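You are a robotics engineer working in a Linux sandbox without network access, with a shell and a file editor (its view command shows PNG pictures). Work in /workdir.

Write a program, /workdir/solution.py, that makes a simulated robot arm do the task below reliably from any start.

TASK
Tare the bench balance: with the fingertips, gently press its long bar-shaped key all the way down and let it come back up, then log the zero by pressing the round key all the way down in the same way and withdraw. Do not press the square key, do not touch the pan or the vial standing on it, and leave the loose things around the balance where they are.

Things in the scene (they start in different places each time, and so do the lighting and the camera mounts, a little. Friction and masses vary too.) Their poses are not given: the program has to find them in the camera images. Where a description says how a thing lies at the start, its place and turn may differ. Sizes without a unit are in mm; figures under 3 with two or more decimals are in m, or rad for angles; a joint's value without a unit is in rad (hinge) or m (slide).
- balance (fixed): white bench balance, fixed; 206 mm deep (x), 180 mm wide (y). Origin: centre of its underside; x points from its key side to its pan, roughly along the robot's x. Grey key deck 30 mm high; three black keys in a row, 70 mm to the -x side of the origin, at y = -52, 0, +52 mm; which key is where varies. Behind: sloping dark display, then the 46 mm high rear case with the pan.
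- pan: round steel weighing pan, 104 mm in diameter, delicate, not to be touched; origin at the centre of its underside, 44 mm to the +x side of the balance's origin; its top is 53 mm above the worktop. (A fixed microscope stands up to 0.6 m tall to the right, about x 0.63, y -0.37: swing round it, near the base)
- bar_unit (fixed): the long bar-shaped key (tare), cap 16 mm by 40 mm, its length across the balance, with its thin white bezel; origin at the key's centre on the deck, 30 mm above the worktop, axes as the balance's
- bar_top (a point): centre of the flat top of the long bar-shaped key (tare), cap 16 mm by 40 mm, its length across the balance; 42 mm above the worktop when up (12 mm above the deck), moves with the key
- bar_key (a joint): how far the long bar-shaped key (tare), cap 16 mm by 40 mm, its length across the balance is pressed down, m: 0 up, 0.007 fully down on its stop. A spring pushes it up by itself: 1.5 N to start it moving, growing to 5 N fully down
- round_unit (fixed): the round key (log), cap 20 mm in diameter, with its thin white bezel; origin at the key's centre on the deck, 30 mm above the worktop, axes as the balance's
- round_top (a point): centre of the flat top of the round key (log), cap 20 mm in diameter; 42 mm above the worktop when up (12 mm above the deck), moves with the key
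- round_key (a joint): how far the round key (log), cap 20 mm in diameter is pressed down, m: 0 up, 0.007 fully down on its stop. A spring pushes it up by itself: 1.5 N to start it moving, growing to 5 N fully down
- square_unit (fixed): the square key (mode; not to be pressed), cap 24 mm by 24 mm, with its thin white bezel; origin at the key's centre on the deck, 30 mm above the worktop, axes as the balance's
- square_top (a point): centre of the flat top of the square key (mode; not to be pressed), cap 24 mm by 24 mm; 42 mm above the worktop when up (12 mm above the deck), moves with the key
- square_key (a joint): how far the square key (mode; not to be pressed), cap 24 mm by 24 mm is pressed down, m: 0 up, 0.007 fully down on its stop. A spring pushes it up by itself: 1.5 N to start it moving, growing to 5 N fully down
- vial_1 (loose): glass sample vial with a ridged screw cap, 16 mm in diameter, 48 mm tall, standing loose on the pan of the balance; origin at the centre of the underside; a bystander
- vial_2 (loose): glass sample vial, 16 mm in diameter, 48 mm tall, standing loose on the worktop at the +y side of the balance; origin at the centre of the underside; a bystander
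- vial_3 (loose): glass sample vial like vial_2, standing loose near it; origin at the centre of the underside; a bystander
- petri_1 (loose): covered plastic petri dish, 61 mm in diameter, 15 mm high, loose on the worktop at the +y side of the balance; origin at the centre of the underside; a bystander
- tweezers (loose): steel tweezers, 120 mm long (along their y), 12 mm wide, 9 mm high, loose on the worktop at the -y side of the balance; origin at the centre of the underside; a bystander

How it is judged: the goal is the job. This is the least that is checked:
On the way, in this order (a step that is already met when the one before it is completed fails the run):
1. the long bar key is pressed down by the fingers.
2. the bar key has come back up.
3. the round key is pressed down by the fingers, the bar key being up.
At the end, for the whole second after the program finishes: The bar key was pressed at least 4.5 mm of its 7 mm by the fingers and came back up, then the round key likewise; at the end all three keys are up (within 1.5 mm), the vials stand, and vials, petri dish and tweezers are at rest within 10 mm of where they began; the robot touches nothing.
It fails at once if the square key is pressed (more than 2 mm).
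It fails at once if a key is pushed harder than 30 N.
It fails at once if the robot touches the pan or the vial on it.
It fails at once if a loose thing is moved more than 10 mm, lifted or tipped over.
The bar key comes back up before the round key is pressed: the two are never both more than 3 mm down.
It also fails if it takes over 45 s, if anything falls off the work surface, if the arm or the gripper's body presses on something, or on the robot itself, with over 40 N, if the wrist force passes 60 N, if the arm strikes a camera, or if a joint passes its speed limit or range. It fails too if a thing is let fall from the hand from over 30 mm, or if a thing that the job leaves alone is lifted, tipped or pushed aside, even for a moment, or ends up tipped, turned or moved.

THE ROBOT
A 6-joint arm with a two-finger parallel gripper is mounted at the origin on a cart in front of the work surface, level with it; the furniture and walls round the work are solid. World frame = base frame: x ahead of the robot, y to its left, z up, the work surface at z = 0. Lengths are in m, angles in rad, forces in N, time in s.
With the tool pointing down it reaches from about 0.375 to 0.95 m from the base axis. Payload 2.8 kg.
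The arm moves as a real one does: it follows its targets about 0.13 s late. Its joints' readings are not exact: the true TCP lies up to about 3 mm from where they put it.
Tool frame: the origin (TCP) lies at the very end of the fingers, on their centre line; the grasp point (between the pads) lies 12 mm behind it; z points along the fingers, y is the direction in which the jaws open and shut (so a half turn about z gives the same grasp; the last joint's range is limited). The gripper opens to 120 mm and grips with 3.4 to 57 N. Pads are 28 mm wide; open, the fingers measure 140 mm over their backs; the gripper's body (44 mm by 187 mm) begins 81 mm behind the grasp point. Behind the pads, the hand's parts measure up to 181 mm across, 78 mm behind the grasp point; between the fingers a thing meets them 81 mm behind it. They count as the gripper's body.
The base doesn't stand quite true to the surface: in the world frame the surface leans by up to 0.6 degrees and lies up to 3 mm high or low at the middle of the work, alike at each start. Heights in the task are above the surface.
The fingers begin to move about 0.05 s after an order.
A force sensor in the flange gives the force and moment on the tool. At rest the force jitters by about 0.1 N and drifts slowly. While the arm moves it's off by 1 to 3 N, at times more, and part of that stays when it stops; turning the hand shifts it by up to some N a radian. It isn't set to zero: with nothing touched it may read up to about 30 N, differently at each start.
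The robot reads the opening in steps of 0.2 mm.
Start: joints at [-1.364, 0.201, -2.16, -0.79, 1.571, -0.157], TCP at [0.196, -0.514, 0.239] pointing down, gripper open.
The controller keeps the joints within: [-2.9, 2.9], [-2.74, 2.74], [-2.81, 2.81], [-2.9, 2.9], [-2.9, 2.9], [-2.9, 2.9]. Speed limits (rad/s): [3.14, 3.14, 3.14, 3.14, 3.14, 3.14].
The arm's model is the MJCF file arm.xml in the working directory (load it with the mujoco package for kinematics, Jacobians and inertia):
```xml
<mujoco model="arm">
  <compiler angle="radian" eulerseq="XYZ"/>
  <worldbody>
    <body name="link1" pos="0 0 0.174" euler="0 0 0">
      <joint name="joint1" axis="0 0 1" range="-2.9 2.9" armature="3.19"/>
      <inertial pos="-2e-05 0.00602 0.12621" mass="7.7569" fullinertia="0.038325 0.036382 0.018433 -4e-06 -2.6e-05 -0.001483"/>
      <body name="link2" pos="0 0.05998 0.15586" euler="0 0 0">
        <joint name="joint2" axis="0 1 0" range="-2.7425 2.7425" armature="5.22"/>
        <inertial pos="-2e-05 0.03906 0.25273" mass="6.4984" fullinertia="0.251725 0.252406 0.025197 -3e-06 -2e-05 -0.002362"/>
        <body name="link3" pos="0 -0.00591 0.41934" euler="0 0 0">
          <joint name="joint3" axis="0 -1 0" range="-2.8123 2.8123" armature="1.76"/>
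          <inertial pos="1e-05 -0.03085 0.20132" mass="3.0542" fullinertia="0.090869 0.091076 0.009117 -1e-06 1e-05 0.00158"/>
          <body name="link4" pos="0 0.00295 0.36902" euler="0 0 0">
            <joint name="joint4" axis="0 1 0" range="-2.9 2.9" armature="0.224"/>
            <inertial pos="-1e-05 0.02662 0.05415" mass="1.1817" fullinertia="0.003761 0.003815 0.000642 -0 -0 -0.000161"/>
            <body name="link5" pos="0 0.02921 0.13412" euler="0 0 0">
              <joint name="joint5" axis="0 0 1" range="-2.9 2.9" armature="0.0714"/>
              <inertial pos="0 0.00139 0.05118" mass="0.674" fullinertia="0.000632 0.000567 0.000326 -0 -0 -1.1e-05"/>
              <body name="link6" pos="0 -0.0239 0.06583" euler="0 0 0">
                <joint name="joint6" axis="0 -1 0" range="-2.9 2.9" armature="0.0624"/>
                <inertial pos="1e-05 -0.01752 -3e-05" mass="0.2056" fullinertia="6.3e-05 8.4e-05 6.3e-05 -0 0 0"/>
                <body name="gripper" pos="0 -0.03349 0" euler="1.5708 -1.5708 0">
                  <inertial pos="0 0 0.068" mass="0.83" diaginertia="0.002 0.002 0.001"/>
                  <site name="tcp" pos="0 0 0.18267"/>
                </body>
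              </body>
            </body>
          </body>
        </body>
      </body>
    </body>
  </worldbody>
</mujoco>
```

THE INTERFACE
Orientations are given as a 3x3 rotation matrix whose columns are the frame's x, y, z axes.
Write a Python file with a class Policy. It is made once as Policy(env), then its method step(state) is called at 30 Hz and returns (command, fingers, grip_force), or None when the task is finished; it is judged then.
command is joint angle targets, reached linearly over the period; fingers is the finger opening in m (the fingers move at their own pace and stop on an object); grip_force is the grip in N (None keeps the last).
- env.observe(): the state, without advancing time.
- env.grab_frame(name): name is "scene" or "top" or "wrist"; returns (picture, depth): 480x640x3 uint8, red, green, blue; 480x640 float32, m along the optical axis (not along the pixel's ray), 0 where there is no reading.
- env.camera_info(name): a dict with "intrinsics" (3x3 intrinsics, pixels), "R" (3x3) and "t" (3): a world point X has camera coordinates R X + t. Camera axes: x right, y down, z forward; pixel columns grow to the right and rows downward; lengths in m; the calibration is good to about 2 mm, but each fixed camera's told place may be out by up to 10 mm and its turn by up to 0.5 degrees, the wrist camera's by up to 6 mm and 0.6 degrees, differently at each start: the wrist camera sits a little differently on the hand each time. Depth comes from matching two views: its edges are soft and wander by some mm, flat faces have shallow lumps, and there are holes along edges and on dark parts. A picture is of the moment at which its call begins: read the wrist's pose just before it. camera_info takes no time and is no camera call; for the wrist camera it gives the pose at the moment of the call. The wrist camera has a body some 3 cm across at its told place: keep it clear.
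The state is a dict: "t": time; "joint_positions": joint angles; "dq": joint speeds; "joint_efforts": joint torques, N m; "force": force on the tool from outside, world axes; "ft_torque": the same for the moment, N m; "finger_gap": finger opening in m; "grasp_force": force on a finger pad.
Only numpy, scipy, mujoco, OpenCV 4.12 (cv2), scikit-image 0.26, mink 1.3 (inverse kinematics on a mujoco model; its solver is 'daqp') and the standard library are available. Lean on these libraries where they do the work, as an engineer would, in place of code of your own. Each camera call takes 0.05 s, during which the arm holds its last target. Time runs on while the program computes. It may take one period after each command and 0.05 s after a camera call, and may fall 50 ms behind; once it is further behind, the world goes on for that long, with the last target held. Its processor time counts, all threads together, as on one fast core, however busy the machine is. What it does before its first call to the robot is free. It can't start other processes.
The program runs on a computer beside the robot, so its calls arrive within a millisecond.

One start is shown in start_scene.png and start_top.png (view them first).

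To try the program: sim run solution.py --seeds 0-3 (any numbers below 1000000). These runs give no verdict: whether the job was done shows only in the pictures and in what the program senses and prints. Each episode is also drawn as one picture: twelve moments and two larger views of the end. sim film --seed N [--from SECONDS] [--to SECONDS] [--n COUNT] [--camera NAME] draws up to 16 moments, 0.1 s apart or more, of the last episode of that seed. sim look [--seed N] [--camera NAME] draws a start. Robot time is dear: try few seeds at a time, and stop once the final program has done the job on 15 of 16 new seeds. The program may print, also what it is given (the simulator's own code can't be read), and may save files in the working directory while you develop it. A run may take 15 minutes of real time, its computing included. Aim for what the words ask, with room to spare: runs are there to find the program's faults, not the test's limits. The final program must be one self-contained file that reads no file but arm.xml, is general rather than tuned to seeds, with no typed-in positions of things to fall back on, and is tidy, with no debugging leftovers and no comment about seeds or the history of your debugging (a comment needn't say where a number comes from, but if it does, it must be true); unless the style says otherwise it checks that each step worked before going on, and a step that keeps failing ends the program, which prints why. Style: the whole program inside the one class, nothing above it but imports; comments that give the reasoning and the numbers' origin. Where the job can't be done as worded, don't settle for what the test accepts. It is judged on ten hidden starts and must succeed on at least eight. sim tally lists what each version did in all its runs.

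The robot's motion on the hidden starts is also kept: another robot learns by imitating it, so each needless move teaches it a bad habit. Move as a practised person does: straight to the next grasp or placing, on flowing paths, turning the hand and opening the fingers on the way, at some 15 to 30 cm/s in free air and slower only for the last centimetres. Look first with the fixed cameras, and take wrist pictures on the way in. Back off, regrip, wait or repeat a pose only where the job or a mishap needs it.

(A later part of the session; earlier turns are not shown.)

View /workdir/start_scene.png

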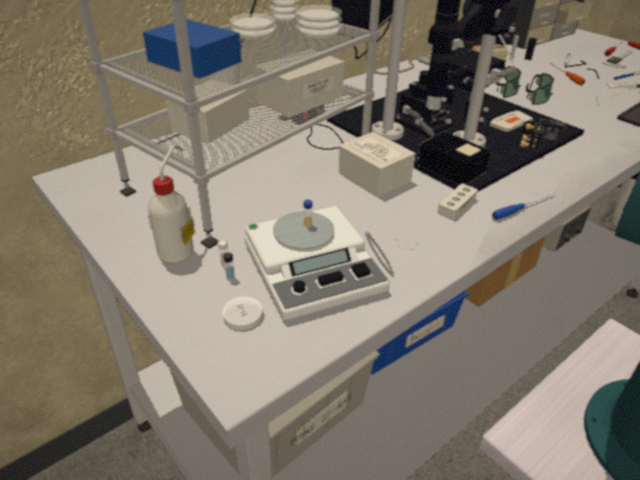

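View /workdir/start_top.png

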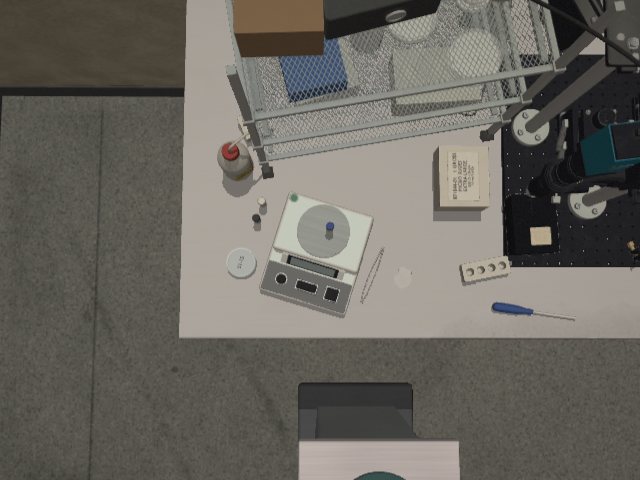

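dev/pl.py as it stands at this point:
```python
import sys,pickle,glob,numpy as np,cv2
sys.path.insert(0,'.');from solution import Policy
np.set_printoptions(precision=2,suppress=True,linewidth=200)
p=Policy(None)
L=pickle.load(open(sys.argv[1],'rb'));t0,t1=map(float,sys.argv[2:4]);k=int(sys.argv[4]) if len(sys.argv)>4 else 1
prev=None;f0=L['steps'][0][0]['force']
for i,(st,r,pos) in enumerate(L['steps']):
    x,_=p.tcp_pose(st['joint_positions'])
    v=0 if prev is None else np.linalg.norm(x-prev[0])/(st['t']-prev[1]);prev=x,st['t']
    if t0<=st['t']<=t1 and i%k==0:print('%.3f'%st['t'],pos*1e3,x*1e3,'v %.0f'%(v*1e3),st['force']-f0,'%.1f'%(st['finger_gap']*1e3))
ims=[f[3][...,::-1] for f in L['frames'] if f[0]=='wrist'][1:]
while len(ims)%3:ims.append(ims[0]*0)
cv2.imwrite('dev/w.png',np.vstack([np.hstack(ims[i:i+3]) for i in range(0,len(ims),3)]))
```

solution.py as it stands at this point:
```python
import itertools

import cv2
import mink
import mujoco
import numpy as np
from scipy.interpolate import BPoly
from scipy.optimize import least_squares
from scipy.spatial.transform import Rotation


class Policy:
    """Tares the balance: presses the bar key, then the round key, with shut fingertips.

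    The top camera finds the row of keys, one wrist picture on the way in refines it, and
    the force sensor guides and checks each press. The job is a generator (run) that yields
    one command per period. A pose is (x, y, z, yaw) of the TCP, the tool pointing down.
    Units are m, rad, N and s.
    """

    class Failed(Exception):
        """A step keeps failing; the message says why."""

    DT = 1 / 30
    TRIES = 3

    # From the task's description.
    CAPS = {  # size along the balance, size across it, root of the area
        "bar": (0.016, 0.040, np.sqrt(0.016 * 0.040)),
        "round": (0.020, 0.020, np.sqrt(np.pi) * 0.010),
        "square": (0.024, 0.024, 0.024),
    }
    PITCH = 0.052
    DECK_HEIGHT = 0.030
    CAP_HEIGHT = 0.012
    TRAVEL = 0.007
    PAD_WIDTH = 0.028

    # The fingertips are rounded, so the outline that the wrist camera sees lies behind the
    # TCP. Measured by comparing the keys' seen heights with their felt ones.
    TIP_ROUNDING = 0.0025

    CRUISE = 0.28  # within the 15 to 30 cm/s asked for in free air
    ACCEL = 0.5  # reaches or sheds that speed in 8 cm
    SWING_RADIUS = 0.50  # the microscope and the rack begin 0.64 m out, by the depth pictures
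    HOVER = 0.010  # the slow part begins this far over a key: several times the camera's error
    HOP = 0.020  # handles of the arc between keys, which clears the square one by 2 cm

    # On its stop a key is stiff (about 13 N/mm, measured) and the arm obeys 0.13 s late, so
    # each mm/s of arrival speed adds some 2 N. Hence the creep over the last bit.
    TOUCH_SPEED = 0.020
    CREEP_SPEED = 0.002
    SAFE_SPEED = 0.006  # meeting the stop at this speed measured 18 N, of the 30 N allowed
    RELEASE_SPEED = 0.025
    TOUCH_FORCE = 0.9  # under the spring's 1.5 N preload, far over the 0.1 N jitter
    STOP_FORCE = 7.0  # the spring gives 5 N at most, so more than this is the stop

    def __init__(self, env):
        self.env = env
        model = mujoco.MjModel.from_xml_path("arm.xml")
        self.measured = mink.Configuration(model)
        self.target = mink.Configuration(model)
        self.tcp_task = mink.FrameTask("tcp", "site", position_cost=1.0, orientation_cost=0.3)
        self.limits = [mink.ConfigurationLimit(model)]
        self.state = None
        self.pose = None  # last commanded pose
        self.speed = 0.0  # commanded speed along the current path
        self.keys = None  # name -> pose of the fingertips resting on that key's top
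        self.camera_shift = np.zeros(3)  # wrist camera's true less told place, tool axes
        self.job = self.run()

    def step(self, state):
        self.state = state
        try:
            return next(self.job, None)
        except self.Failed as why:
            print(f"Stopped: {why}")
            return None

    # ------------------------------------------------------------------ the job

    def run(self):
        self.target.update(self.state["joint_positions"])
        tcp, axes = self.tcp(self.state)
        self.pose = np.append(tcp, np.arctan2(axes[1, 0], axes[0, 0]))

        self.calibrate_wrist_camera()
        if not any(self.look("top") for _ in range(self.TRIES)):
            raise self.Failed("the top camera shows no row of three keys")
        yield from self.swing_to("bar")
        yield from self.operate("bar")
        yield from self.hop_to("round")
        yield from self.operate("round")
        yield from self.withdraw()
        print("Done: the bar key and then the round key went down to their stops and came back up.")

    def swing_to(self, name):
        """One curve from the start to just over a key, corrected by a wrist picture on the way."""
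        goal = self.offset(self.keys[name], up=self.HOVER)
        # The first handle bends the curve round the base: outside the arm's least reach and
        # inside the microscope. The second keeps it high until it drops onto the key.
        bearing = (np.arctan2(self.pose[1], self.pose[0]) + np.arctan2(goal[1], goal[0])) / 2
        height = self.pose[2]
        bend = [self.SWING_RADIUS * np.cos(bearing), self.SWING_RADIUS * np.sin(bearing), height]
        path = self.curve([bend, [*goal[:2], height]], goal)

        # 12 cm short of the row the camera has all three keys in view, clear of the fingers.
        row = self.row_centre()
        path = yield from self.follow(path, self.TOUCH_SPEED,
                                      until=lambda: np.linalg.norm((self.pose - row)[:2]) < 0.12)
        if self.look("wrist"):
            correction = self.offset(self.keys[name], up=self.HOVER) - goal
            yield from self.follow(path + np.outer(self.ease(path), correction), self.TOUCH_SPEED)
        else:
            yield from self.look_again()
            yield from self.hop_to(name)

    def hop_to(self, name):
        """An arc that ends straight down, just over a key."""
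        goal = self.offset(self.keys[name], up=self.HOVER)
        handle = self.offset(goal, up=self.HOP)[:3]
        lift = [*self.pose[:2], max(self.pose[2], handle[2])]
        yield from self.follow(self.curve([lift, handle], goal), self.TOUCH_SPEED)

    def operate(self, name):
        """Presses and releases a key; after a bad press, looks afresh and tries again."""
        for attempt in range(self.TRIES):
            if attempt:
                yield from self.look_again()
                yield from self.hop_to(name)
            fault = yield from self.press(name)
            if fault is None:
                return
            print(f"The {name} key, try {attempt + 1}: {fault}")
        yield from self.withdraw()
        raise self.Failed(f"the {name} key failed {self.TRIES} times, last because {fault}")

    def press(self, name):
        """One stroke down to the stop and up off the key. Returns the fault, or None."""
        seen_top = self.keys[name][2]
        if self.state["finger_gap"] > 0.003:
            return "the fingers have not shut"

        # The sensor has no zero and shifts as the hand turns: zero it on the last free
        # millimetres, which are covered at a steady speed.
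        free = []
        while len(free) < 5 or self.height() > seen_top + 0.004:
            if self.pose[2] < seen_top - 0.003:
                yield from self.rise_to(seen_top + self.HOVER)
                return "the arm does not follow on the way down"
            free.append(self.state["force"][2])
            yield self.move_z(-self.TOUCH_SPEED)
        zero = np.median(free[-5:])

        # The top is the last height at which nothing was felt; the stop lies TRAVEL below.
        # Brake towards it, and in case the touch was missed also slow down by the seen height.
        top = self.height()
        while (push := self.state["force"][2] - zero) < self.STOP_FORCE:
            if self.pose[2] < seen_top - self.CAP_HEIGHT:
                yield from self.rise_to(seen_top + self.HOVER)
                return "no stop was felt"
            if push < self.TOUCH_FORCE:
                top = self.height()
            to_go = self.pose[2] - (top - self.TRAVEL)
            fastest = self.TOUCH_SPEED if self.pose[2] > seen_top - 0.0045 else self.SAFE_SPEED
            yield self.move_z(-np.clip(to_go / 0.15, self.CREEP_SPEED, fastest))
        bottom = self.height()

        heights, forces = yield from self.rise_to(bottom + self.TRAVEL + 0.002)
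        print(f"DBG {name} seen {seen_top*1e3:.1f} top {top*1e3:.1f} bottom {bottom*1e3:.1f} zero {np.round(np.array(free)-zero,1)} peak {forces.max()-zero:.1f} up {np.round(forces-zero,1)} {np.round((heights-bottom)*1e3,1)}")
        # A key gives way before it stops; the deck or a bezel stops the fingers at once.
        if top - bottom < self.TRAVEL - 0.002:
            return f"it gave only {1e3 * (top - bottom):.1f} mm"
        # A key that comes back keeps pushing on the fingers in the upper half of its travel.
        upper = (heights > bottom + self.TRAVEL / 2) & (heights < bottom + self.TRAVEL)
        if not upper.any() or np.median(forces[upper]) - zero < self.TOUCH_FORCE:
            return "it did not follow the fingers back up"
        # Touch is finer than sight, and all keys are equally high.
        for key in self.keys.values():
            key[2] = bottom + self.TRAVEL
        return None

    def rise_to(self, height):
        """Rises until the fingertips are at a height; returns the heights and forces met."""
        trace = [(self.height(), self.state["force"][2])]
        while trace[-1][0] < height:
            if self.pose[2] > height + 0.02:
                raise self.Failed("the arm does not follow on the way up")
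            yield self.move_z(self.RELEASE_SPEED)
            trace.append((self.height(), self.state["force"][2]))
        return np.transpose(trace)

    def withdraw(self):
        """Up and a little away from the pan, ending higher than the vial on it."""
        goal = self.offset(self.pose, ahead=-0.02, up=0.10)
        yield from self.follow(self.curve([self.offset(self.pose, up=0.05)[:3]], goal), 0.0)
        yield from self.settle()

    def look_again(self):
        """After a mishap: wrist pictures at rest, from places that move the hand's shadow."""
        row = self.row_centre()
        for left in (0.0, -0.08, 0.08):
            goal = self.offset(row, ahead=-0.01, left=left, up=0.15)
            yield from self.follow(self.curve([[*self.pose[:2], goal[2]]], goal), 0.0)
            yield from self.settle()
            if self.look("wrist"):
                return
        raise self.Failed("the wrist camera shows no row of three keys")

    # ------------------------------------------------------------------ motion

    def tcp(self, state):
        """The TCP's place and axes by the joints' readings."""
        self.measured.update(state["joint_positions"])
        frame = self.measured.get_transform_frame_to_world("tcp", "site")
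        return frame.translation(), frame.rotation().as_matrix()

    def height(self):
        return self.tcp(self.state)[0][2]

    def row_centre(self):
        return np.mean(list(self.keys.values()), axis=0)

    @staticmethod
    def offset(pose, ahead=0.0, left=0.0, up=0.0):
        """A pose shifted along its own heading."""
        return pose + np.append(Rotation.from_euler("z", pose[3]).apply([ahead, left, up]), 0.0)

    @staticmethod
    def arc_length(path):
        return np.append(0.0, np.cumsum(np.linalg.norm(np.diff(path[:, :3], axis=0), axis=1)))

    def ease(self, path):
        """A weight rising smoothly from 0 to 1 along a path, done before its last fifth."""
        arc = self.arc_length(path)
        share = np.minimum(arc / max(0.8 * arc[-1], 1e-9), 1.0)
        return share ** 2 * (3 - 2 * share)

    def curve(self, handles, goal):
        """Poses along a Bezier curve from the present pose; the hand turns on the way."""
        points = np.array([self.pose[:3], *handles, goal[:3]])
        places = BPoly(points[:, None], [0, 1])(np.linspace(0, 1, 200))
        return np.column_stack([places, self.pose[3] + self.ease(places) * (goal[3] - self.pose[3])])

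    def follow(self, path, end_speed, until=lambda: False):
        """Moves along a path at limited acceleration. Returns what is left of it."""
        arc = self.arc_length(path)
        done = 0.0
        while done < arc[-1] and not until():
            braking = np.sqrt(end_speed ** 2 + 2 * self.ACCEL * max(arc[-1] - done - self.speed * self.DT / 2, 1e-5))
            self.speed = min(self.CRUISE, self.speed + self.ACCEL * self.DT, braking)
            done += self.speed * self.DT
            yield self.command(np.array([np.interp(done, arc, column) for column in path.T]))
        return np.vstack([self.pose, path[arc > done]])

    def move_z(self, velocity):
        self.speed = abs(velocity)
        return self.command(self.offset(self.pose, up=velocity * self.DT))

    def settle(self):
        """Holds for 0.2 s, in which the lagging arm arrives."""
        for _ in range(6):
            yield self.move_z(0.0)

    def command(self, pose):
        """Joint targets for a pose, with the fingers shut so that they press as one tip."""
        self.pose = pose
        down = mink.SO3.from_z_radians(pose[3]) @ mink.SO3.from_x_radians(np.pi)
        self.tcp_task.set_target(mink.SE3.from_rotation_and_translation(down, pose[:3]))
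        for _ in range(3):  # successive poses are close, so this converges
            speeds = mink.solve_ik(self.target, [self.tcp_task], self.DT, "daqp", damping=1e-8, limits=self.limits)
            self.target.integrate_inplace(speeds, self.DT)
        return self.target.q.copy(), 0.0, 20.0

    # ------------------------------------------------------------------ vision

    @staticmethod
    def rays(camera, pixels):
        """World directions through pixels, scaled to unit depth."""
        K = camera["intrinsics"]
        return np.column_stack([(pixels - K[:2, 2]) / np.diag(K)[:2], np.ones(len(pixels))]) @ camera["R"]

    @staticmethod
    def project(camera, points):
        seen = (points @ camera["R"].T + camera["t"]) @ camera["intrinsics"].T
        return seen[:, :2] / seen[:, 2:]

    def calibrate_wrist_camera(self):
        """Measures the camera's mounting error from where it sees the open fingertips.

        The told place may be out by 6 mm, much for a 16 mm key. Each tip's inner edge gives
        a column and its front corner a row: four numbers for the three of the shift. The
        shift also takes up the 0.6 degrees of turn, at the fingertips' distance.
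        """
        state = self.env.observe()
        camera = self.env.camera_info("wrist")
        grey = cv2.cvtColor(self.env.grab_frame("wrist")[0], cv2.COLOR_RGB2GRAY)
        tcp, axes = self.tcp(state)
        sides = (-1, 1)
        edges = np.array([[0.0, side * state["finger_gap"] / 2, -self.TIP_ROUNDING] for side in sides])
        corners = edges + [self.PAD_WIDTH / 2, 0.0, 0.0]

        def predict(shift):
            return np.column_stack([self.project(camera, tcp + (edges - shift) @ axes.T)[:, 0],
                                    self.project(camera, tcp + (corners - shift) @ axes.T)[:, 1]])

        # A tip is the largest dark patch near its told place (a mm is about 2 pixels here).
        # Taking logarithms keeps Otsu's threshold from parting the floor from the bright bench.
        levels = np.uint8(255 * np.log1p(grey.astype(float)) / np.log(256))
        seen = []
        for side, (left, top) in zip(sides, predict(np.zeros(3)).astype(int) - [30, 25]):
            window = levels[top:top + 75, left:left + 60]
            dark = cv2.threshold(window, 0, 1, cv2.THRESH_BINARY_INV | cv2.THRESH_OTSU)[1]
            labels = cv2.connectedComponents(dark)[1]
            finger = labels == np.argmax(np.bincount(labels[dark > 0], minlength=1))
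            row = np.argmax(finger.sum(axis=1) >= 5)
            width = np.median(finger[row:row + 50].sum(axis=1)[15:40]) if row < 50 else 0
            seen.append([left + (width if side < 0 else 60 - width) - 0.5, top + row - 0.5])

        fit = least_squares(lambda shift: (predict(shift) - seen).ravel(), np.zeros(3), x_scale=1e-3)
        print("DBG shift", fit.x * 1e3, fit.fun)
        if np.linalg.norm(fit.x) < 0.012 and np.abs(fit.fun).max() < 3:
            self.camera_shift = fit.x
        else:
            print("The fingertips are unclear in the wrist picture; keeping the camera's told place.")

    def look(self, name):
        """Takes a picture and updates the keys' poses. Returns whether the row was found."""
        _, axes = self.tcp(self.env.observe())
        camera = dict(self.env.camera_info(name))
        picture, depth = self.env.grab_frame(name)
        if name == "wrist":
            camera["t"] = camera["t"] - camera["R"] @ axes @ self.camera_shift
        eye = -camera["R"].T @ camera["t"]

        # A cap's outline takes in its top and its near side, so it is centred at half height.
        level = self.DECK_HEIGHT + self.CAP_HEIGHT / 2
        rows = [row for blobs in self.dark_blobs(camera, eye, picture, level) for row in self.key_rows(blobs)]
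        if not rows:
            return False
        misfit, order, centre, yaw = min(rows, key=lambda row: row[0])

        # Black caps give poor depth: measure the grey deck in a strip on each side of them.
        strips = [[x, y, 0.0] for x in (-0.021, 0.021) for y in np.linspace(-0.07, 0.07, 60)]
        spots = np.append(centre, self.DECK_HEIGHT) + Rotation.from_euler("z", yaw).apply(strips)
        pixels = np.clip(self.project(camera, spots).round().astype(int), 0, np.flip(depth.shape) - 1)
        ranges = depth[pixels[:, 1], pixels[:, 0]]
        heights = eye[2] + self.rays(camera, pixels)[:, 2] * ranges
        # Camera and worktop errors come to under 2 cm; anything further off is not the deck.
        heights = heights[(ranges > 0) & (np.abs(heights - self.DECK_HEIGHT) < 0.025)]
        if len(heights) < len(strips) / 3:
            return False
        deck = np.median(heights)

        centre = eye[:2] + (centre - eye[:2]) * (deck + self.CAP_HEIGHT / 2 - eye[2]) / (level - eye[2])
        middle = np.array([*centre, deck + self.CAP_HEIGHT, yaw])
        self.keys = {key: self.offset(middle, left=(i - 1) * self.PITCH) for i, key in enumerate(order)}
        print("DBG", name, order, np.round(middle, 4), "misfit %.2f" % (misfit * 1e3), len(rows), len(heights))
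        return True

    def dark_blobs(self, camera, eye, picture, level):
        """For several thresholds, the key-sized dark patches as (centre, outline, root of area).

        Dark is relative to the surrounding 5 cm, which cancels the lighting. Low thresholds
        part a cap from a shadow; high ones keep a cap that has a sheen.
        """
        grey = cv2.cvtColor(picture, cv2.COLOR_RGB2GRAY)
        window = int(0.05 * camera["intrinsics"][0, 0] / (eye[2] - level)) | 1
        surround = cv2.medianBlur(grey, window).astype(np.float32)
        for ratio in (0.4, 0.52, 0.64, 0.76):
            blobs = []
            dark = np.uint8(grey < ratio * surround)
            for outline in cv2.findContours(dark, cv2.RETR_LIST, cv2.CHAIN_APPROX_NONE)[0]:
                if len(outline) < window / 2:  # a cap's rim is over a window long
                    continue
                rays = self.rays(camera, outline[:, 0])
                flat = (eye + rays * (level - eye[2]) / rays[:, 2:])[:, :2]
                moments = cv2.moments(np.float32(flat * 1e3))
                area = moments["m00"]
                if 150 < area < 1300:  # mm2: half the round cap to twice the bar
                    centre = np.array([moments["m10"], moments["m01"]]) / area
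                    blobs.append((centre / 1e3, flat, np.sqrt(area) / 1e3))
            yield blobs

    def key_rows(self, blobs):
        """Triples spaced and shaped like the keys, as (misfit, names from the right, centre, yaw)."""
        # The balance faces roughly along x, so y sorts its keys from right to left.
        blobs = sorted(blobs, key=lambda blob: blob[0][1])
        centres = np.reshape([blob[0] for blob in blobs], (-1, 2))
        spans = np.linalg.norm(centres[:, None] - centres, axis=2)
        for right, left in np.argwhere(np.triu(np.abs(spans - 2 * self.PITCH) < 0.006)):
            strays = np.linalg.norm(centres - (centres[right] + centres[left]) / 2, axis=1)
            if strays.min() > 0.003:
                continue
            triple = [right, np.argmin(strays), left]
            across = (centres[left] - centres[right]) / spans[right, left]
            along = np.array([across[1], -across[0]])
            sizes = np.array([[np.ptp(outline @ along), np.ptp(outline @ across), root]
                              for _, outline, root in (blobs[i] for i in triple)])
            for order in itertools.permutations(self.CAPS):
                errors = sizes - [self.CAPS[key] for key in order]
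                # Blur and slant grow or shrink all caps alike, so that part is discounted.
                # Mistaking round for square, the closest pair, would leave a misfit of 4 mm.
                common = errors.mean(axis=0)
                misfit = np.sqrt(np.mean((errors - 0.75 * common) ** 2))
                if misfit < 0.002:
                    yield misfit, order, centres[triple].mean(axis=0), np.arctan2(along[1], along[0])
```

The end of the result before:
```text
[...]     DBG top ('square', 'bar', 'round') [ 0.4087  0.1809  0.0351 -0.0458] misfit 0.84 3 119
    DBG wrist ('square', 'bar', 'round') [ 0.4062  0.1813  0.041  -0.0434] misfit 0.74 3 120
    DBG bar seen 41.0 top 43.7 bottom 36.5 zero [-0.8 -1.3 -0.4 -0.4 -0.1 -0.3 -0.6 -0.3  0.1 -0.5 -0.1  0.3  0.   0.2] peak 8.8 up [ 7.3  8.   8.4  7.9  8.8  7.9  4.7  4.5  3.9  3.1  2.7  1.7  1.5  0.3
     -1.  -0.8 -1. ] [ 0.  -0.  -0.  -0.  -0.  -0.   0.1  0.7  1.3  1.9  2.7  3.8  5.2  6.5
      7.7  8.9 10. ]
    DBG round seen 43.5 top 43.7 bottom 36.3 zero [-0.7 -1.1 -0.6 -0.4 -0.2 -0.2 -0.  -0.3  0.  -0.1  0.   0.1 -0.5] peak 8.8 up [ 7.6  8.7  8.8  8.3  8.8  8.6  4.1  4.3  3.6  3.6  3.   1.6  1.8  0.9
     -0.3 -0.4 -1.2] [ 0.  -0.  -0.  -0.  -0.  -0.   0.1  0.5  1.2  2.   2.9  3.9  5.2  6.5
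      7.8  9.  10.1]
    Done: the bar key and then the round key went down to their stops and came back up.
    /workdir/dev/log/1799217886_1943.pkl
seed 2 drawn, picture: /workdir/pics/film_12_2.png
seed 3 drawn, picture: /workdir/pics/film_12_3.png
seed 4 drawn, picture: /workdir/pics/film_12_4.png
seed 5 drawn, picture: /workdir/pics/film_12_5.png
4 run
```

```bash
cd /workdir; python dev/pl.py dev/log/1799217886_1943.pkl 2.0 3.3 1;  python dev/pl.py dev/log/1799217886_1943.pkl 3.3 11 2; sim film --seed 5 --from 3.4 --to 8.8 --n 12 --camera wrist
```

View /workdir/pics/film_12_4.png

```text
picture: /workdir/pics/part_0_5.png
Traceback (most recent call last):
  File "/workdir/dev/pl.py", line 8, in <module>
    x,_=p.tcp_pose(st['joint_positions'])
        ^^^^^^^^^^
AttributeError: 'Policy' object has no attribute 'tcp_pose'. Did you mean: 'tcp_task'?
Traceback (most recent call last):
  File "/workdir/dev/pl.py", line 8, in <module>
    x,_=p.tcp_pose(st['joint_positions'])
        ^^^^^^^^^^
AttributeError: 'Policy' object has no attribute 'tcp_pose'. Did you mean: 'tcp_task'?
```

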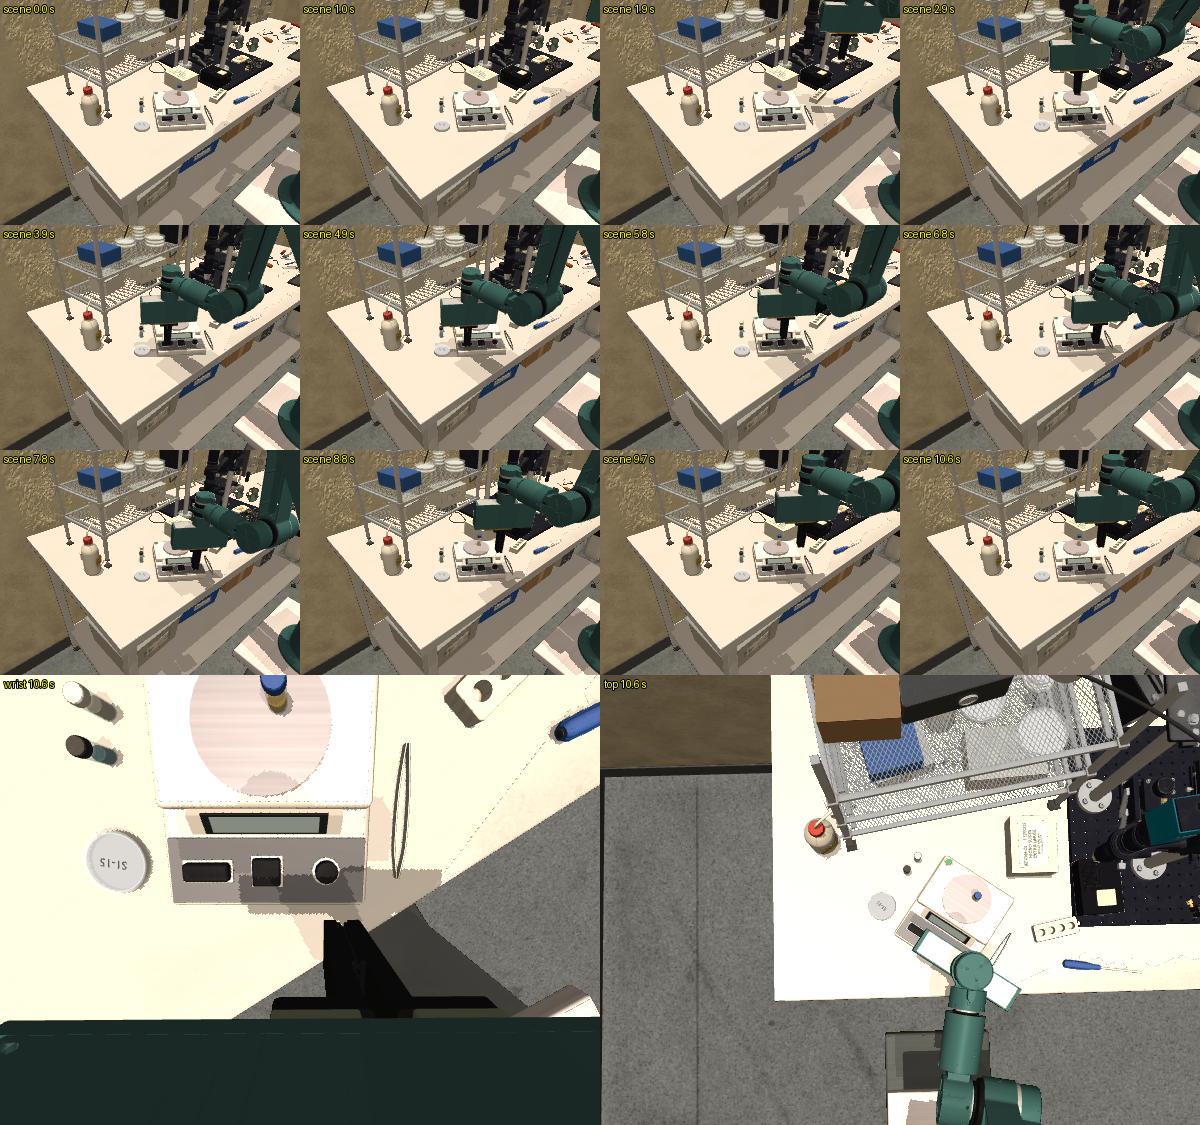

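```bash
cd /workdir; sed -i "s/p.tcp_pose(st\['joint_positions'\])/p.tcp(st)/" dev/pl.py; python dev/pl.py dev/log/1799217886_1943.pkl 2.2 3.5 1;  python dev/pl.py dev/log/1799217886_1943.pkl 3.5 11 2
```

View /workdir/pics/part_0_5.png

```text
2.200 [402.64 -40.5  212.42] [397.72 -81.85 224.24] v 277 [-2.01 -1.74  0.06] 0.4
2.233 [403.91 -31.42 210.68] [399.35 -72.73 222.95] v 281 [-1.59 -2.36 -0.19] 0.4
2.267 [405.1  -22.35 208.82] [400.89 -63.56 221.52] v 282 [-2.09 -2.55  0.26] 0.4
2.300 [406.21 -13.29 206.86] [402.4  -54.48 220.04] v 280 [-1.91 -3.11  0.21] 0.4
2.333 [407.23  -4.25 204.78] [403.87 -45.37 218.47] v 281 [-2.43 -2.89 -0.02] 0.4
2.367 [408.16   4.77 202.57] [405.25 -36.27 216.81] v 280 [-2.48 -2.58  0.25] 0.4
2.400 [409.01  13.76 200.22] [406.54 -27.18 215.04] v 281 [-2.46 -3.89  0.5 ] 0.4
2.433 [409.78  22.72 197.73] [407.75 -18.09 213.16] v 281 [-2.46 -3.84 -0.12] 0.4
2.467 [410.46  31.65 195.08] [408.88  -9.02 211.17] v 280 [-2.59 -2.96  0.33] 0.4
2.500 [411.06  40.53 192.27] [409.93   0.03 209.05] v 281 [-1.84 -2.71  0.86] 0.4
2.533 [411.58  49.35 189.28] [410.9    9.06 206.8 ] v 281 [-1.69 -3.25  0.42] 0.4
2.567 [412.01  58.12 186.09] [411.79  18.07 204.41] v 280 [-0.64 -3.6   0.19] 0.4
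2.600 [412.37  66.8  182.7 ] [412.6   27.04 201.87] v 281 [-0.97 -2.79  0.75] 0.4
2.633 [412.61  75.43 179.14] [413.33  35.98 199.17] v 281 [-2.29 -2.13  1.08] 0.4
2.717 [412.72  83.99 175.44] [414.08  56.98 191.56] v 268 [-1.24  0.54 -0.18] 0.4
2.750 [412.72  92.48 171.56] [413.53  61.71 188.93] v 163 [-2.81 -3.76 -1.35] 0.4
2.783 [412.59 100.87 167.47] [414.29  67.41 187.36] v 179 [-1.67 -3.53  0.73] 0.4
2.817 [412.37 109.12 163.11] [415.49  74.01 185.66] v 207 [-0.38 -3.81  1.97] 0.4
2.850 [412.04 117.2  158.45] [415.54  81.21 182.57] v 235 [-1.28 -3.63  1.  ] 0.4
2.883 [411.63 125.06 153.45] [414.79  89.19 178.4 ] v 271 [-2.04 -3.2  -0.32] 0.4
2.917 [411.14 132.67 148.06] [414.26  97.15 174.12] v 271 [-1.37 -3.54 -0.34] 0.4
2.950 [410.6  139.94 142.24] [414.05 105.28 169.88] v 275 [-0.95 -2.74  0.86] 0.4
2.983 [410.01 146.83 135.97] [413.54 113.34 165.24] v 280 [-0.62 -3.62  1.54] 0.4
3.017 [409.41 153.24 129.22] [412.64 121.23 160.04] v 284 [-1.29 -2.8   0.94] 0.4
3.050 [408.8  159.11 121.99] [411.73 128.88 154.5 ] v 285 [-1.65 -2.88 -0.71] 0.4
3.083 [408.25 164.14 114.65] [410.92 136.22 148.72] v 282 [-2.04 -2.33  0.3 ] 0.4
3.117 [407.77 168.29 107.42] [410.06 143.22 142.52] v 281 [-2.25 -3.4   0.55] 0.4
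3.150 [407.37 171.64 100.39] [409.34 149.81 135.92] v 281 [-2.37 -3.31  0.5 ] 0.4
3.183 [407.06 174.29  93.66] [408.9  155.81 129.09] v 273 [-1.38 -2.88  1.22] 0.4
3.217 [406.83 176.33  87.29] [408.46 161.13 122.04] v 265 [-0.53 -2.33  1.38] 0.4
3.250 [406.65 177.88  81.36] [407.91 165.7  114.82] v 257 [-2.28 -1.6   1.37] 0.4
3.283 [406.51 179.04  75.91] [407.37 169.47 107.64] v 244 [-2.21 -2.28  1.12] 0.4
3.317 [406.41 179.86  70.96] [406.9  172.55 100.69] v 228 [-2.47 -2.98  1.17] 0.4
3.350 [406.34 180.43  66.53] [406.53 175.01  94.07] v 212 [-1.44 -2.09  0.46] 0.4
3.383 [406.29 180.81  62.64] [406.25 176.93  87.85] v 196 [-1.79 -2.11  0.48] 0.4
3.417 [406.25 181.05  59.29] [406.04 178.38  82.08] v 178 [-3.03 -2.39 -0.38] 0.4
3.450 [406.24 181.18  56.5 ] [405.89 179.47  76.81] v 162 [-2.78 -3.04 -0.22] 0.4
3.483 [406.23 181.25  54.25] [405.78 180.25  72.06] v 145 [-2.92 -2.68  0.  ] 0.4
3.550 [406.22 181.28  51.43] [405.67 181.15  64.16] v 111 [-1.54 -3.38 -0.32] 0.4
3.617 [406.22 181.29  50.3 ] [405.63 181.51  58.48] v 77 [-2.41 -2.64 -0.49] 0.4
3.683 [406.22 181.29  48.97] [405.8  181.63  54.98] v 45 [-1.73 -2.45 -0.07] 0.4
3.750 [406.22 181.29  47.63] [406.37 181.77  53.04] v 28 [-1.92 -2.97  0.18] 0.4
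3.817 [406.22 181.29  46.3 ] [406.66 181.83  51.34] v 26 [-1.8  -2.93 -0.28] 0.4
3.883 [406.22 181.29  44.97] [406.63 181.84  49.56] v 27 [-1.89 -2.63  0.41] 0.4
3.950 [406.22 181.29  43.63] [406.51 181.8   47.79] v 27 [-2.43 -2.7   0.26] 0.4
4.017 [406.22 181.29  42.3 ] [406.38 181.78  46.09] v 25 [-1.27 -2.59  0.32] 0.4
4.083 [406.22 181.29  40.97] [406.29 181.75  44.47] v 24 [-1.34 -2.67  0.15] 0.4
4.150 [406.22 181.29  39.63] [406.25 181.74  43.  ] v 21 [-2.28 -3.18  1.23] 0.4
4.217 [406.22 181.29  38.47] [406.26 181.75  41.65] v 21 [-2.48 -3.27  2.63] 0.4
4.283 [406.22 181.29  37.77] [406.27 181.75  40.28] v 20 [-2.79 -3.01  3.33] 0.4
4.350 [406.22 181.29  37.34] [406.27 181.75  39.07] v 17 [-2.74 -2.79  4.  ] 0.4
4.417 [406.22 181.29  37.09] [406.27 181.75  38.23] v 11 [-2.61 -2.9   4.66] 0.4
4.483 [406.22 181.29  36.93] [406.28 181.75  37.71] v 7 [-2.97 -2.68  4.59] 0.4
4.550 [406.22 181.29  36.8 ] [406.28 181.75  37.4 ] v 4 [-2.84 -3.14  4.84] 0.4
4.617 [406.22 181.29  36.66] [406.28 181.75  37.21] v 3 [-2.74 -3.    5.11] 0.4
4.683 [406.22 181.29  36.53] [406.28 181.75  37.06] v 2 [-2.92 -2.96  4.95] 0.4
4.750 [406.22 181.29  36.4 ] [406.28 181.75  36.92] v 2 [-2.84 -3.13  5.08] 0.4
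4.817 [406.22 181.29  36.26] [406.28 181.75  36.77] v 2 [-2.72 -2.95  4.78] 0.4
4.883 [406.22 181.29  36.13] [406.28 181.75  36.62] v 2 [-2.88 -2.88  4.96] 0.4
4.950 [406.22 181.29  36.  ] [406.29 181.75  36.49] v 2 [-3.34 -2.79  6.32] 0.4
5.017 [406.22 181.29  36.76] [406.29 181.75  36.46] v 1 [-3.66 -3.14  7.65] 0.4
5.083 [406.22 181.29  38.43] [406.3  181.75  36.45] v 0 [-4.38 -3.34  8.74] 0.4
5.150 [406.22 181.29  40.1 ] [406.3  181.75  36.45] v 0 [-4.65 -3.03  9.14] 0.4
5.217 [406.22 181.29  41.76] [406.3  181.75  36.61] v 4 [-3.86 -3.37  5.04] 0.4
5.283 [406.22 181.29  43.43] [406.3  181.76  37.73] v 18 [-4.47 -3.7   4.19] 0.4
5.350 [406.22 181.29  45.1 ] [406.31 181.76  39.2 ] v 26 [-4.99 -3.37  2.99] 0.4
5.417 [406.22 181.29  46.76] [407.24 181.99  41.62] v 44 [-3.17 -3.    1.8 ] 0.4
5.483 [406.22 181.29  48.43] [408.17 182.22  44.14] v 38 [-1.96 -3.31 -0.69] 0.4
5.550 [406.22 181.35  50.65] [408.93 182.31  46.48] v 36 [-0.78 -2.78 -0.66] 0.4
5.617 [406.27 182.37  54.96] [408.11 182.19  48.22] v 29 [-1.74 -3.03 -0.78] 0.4
5.683 [406.43 186.13  60.4 ] [407.05 181.88  50.17] v 37 [-1.56 -2.93 -0.48] 0.4
5.750 [406.76 193.61  65.1 ] [406.83 181.86  53.83] v 62 [-1.76 -2.32 -0.64] 0.4
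5.817 [407.22 204.35  67.73] [406.9  183.71  58.86] v 89 [-0.99 -4.    1.45] 0.4
5.883 [407.73 215.89  67.46] [404.17 189.25  62.58] v 114 [-2.78 -3.97  0.28] 0.4
5.950 [408.11 224.79  64.81] [404.73 198.67  65.79] v 163 [-2.27 -3.41  1.03] 0.4
6.017 [408.36 230.48  60.66] [406.01 209.5   66.9 ] v 160 [-1.65 -2.24 -0.21] 0.4
6.083 [408.46 232.83  56.43] [407.75 219.18  67.51] v 152 [-1.89 -2.49  0.9 ] 0.4
6.150 [408.48 233.23  53.81] [408.66 226.34  64.14] v 114 [-1.24 -1.88  1.04] 0.4
6.217 [408.48 233.24  52.8 ] [406.55 229.5   57.81] v 100 [-2.27 -2.31 -0.46] 0.4
6.283 [408.48 233.24  51.46] [406.5  230.91  54.29] v 46 [-2.07 -2.53 -0.36] 0.4
6.350 [408.48 233.24  50.13] [407.05 231.72  52.65] v 25 [-1.45 -2.94  0.04] 0.4
6.417 [408.48 233.24  48.8 ] [407.58 232.15  51.44] v 20 [-1.82 -2.17  0.19] 0.4
6.483 [408.48 233.24  47.46] [407.9  232.45  50.23] v 19 [-1.34 -2.78  0.24] 0.4
6.550 [408.48 233.24  46.13] [408.09 232.67  48.95] v 20 [-2.01 -2.91  0.26] 0.4
6.617 [408.48 233.24  44.8 ] [408.21 232.84  47.65] v 20 [-1.75 -2.79 -0.31] 0.4
6.683 [408.48 233.24  43.46] [408.29 232.97  46.33] v 20 [-1.55 -2.76  0.29] 0.4
6.750 [408.48 233.24  42.13] [408.34 233.06  45.  ] v 20 [-1.46 -3.34  0.37] 0.4
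6.817 [408.48 233.24  40.8 ] [408.38 233.13  43.67] v 20 [-1.82 -2.71  0.4 ] 0.4
6.883 [408.48 233.24  39.46] [408.41 233.15  42.45] v 18 [-2.8  -2.97  1.55] 0.4
6.950 [408.48 233.24  38.64] [408.42 233.15  41.14] v 20 [-2.68 -2.72  2.31] 0.4
7.017 [408.48 233.24  38.24] [408.43 233.15  39.85] v 19 [-3.22 -3.45  2.77] 0.4
7.083 [408.48 233.24  37.84] [408.43 233.15  38.91] v 12 [-3.62 -3.7   3.31] 0.4
7.150 [408.48 233.24  37.44] [408.44 233.15  38.39] v 7 [-3.91 -3.71  3.94] 0.4
7.217 [408.48 233.24  37.14] [408.44 233.15  38.  ] v 6 [-4.12 -4.26  4.07] 0.4
7.283 [408.48 233.24  36.96] [408.44 233.15  37.61] v 6 [-4.38 -4.41  4.1 ] 0.4
7.350 [408.48 233.24  36.82] [408.44 233.15  37.29] v 5 [-4.28 -3.85  4.38] 0.4
7.417 [408.48 233.24  36.69] [408.45 233.15  37.06] v 3 [-4.71 -3.99  4.49] 0.4
7.483 [408.48 233.24  36.56] [408.45 233.15  36.9 ] v 2 [-4.42 -3.89  4.84] 0.4
7.550 [408.48 233.24  36.42] [408.45 233.15  36.75] v 2 [-4.7  -3.87  4.52] 0.4
7.617 [408.48 233.24  36.29] [408.45 233.15  36.61] v 2 [-4.83 -4.4   4.61] 0.4
7.683 [408.48 233.24  36.16] [408.45 233.15  36.47] v 2 [-4.93 -4.07  4.66] 0.4
7.750 [408.48 233.24  36.02] [408.46 233.16  36.35] v 2 [-5.25 -4.15  5.94] 0.4
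7.817 [408.48 233.24  35.89] [408.46 233.16  36.33] v 1 [-6.2  -4.57  7.21] 0.4
7.883 [408.48 233.24  37.56] [408.47 233.16  36.3 ] v 0 [-6.67 -4.76  8.97] 0.4
7.950 [408.48 233.24  39.22] [408.47 233.16  36.3 ] v 0 [-7.04 -4.84  8.56] 0.4
8.017 [408.48 233.24  40.89] [408.47 233.16  36.3 ] v 0 [-6.95 -4.67  8.79] 0.4
8.083 [408.48 233.24  42.56] [408.5  233.17  36.8 ] v 13 [-5.89 -4.54  4.56] 0.4
8.150 [408.48 233.24  44.22] [408.99 233.38  38.34] v 27 [-4.81 -4.12  3.86] 0.4
8.217 [408.48 233.24  45.89] [409.2  233.47  40.25] v 31 [-4.72 -4.22  1.82] 0.4
8.283 [408.48 233.24  47.56] [410.18 233.83  42.84] v 43 [-3.14 -3.15  1.09] 0.4
8.350 [408.48 233.24  49.22] [410.96 234.1   45.28] v 38 [-1.23 -2.53 -0.14] 0.4
8.417 [408.46 233.24  52.56] [411.41 234.27  47.52] v 34 [-1.4  -2.25 -0.47] 0.4
8.483 [408.32 233.24  58.11] [410.79 233.98  49.39] v 31 [-1.62 -2.7  -0.29] 0.4
8.550 [407.92 233.26  65.88] [409.47 233.56  51.97] v 50 [-1.45 -2.09 -0.91] 0.4
8.617 [407.06 233.3   75.84] [408.79 233.3   56.94] v 84 [-1.85 -1.73 -0.95] 0.4
8.683 [405.48 233.37  87.96] [408.41 233.17  64.22] v 117 [-1.07 -3.11 -1.44] 0.4
8.750 [402.88 233.48 102.16] [407.55 233.26  73.62] v 150 [-0.71 -2.76 -0.61] 0.4
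8.817 [399.71 233.62 115.45] [406.04 233.29  85.17] v 183 [-1.61 -2.46 -0.23] 0.4
8.883 [396.56 233.76 126.44] [403.88 233.53  98.79] v 214 [-1.84 -2.25  0.4 ] 0.4
8.950 [393.71 233.88 135.19] [401.53 233.96 112.69] v 207 [-1.71 -1.94  0.61] 0.4
9.017 [391.36 233.98 141.78] [398.64 234.22 124.61] v 175 [-2.38 -2.22  0.36] 0.4
9.083 [389.67 234.05 146.23] [395.73 234.37 134.16] v 141 [-2.3  -2.73  0.93] 0.4
9.150 [388.75 234.1  148.6 ] [393.2  234.46 141.43] v 107 [-1.92 -2.64  1.25] 0.4
9.217 [388.54 234.1  149.12] [391.29 234.52 146.52] v 73 [-2.18 -2.59  0.09] 0.4
9.283 [388.5  234.11 149.22] [390.06 234.53 149.24] v 35 [-2.11 -2.71  0.47] 0.4
9.350 [388.5  234.11 149.22] [389.18 234.32 149.71] v 13 [-1.37 -2.59  0.52] 0.4
9.417 [388.5  234.11 149.22] [388.62 234.1  149.34] v 10 [-1.44 -2.41  0.08] 0.4
9.483 [388.5  234.11 149.22] [388.42 234.02 149.16] v 2 [-1.95 -2.84 -0.01] 0.4
```

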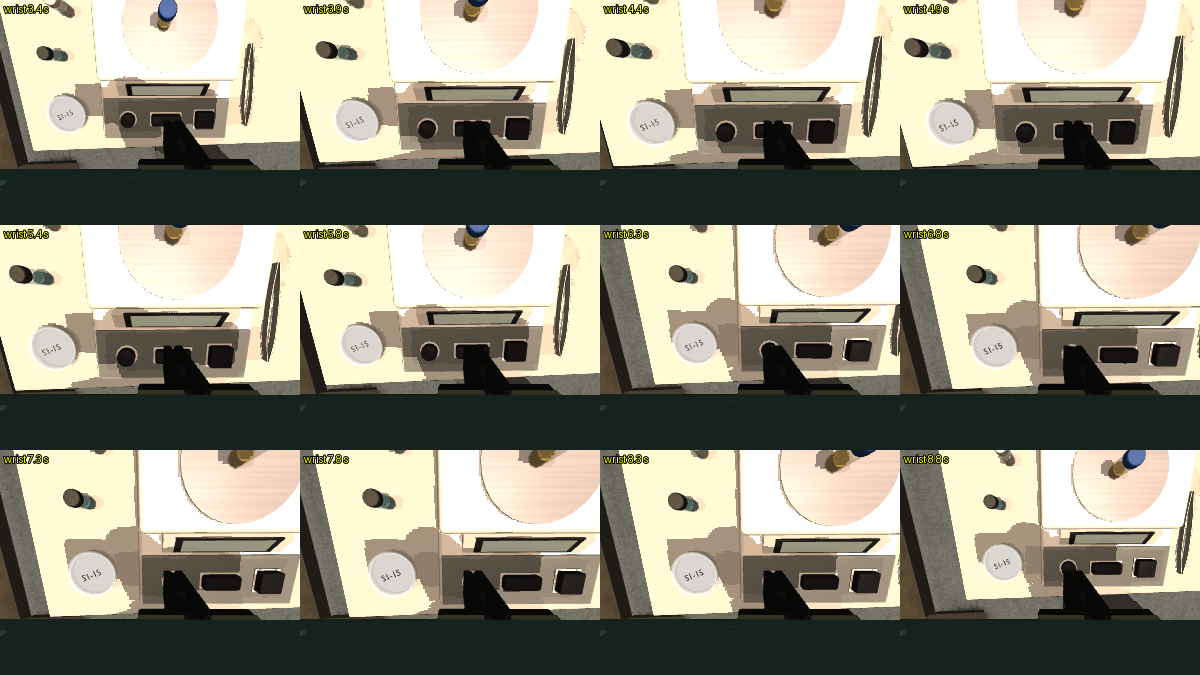

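```bash
cd /workdir; python - <<'E'
import re
s=open('solution.py').read()
s=''.join(l for l in s.splitlines(True) if 'DBG' not in l)
def rep(a,b):
    global s
    assert s.count(a)==1,a
    s=s.replace(a,b)
rep('''    # The fingertips are rounded, so the outline that the wrist camera sees lies behind the
    # TCP. Measured by comparing the keys' seen heights with their felt ones.
    TIP_ROUNDING = 0.0025
''','''    # The pads' edges, as the wrist camera sees them, lie this far behind the TCP. Measured by
    # comparing the keys' seen heights with their felt ones.
    TIP_SETBACK = 0.0035
''')
rep('-self.TIP_ROUNDING','-self.TIP_SETBACK')
rep('''HOVER = 0.010  # the slow part begins this far over a key: several times the camera's error''',
    '''HOVER = 0.010  # the slow part begins this far over a key, whose seen height is good to 3 mm''')
rep('CREEP_SPEED = 0.002','CREEP_SPEED = 0.0025')
rep('# meeting the stop at this speed measured 18 N, of the 30 N allowed','# meeting the stop at this speed measured about 20 N, of the 30 N allowed')
rep('''self.height() > seen_top + 0.004:''','''self.height() > seen_top + 0.0045:''')
rep('''        # Brake towards it, and in case the touch was missed also slow down by the seen height.
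''','''        # Brake towards it with a time constant like the arm's lag. In case the touch was missed,
        # also slow down 4.5 mm under the seen top, from where on the stop may come.
''')
rep('''        # A key that comes back keeps pushing on the fingers in the upper half of its travel.
        upper = (heights > bottom + self.TRAVEL / 2) & (heights < bottom + self.TRAVEL)
        if not upper.any() or np.median(forces[upper]) - zero < self.TOUCH_FORCE:
            return "it did not follow the fingers back up"
        # Touch is finer than sight, and all keys are equally high.
        for key in self.keys.values():
            key[2] = bottom + self.TRAVEL
''','''        # A key that comes back still pushes with 1.5 to 3 N in the upper half of its travel.
        # Rising shifts the sensor, so compare with the readings just after leaving the key.
        risen = (heights - bottom) / self.TRAVEL
        upper = forces[(risen > 0.5) & (risen < 1.0)]
        if not len(upper) or np.median(upper) - np.median(forces[risen >= 1.0]) < self.TOUCH_FORCE:
            return "it did not follow the fingers back up"
        print(f"The {name} key went {1e3 * (top - bottom):.1f} mm down to its stop, "
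              f"under {forces.max() - zero:.0f} N at most, and came back up.")
        # Touch is finer than sight, and all keys are equally high.
        for key in self.keys.values():
            key[2] = bottom + self.TRAVEL
''')
rep('''        print("Done: the bar key and then the round key went down to their stops and came back up.")
''','''        print("Done: tared, logged and withdrawn.")
''')
rep('''            braking = np.sqrt(end_speed ** 2 + 2 * self.ACCEL * max(arc[-1] - done - self.speed * self.DT / 2, 1e-5))
''','''            left = max(arc[-1] - done - self.speed * self.DT / 2, 1e-5)  # at mid-period
            braking = np.sqrt(end_speed ** 2 + 2 * self.ACCEL * left)
''')
open('solution.py','w').write(s)
E
cat solution.py > dev/fault.py; cat >> dev/fault.py <<'E'

_P = Policy
class Policy(_P):
    n = 0
    def look(s, name):
        ok = super().look(name)
        if name == 'wrist':
            s.n += 1
            print('look', s.n, ok, np.round(s.row_centre(), 4), round(s.state['t'], 2))
            if s.n == 1: return False          # lost picture on the way in
            if s.n == 2:                       # aim beside the key: land on the deck
                s.keys = {k: s.offset(v, ahead=-0.028, up=-0.002) for k, v in s.keys.items()}
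        return ok
E
sim run dev/fault.py --seeds 6-7
```

```text
seed 6: ran (16.15 s)
  peaks (forces smoothed over 0.04 s; joint_speed as a share of its limit): {'wrist_N': 13.6, 'joint_speed': 0.42}
  printed:
    look 1 True [0.4135 0.1223 0.0439 0.0295] 2.4
    look 2 True [0.4139 0.121  0.043  0.032 ] 3.42
    The bar key, try 1: it gave only 0.1 mm
    look 3 True [0.414  0.1211 0.0431 0.029 ] 8.0
    The bar key went 7.5 mm down to its stop, under 9 N at most, and came back up.
    The round key went 7.3 mm down to its stop, under 9 N at most, and came back up.
    Done: tared, logged and withdrawn.
seed 7: ran (16.15 s)
  peaks (forces smoothed over 0.04 s; joint_speed as a share of its limit): {'wrist_N': 15.57, 'joint_speed': 0.36}
  printed:
    look 1 True [ 0.5008  0.0718  0.0429 -0.4308] 2.37
    look 2 True [ 0.5014  0.0705  0.0426 -0.429 ] 3.38
    The bar key, try 1: it gave only 0.1 mm
    look 3 True [ 0.5019  0.071   0.0428 -0.4343] 8.0
    The bar key went 7.2 mm down to its stop, under 9 N at most, and came back up.
    The round key went 7.2 mm down to its stop, under 9 N at most, and came back up.
    Done: tared, logged and withdrawn.
seed 6 drawn, picture: /workdir/pics/film_14_6.png
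seed 7 drawn, picture: /workdir/pics/film_14_7.png
2 run
```

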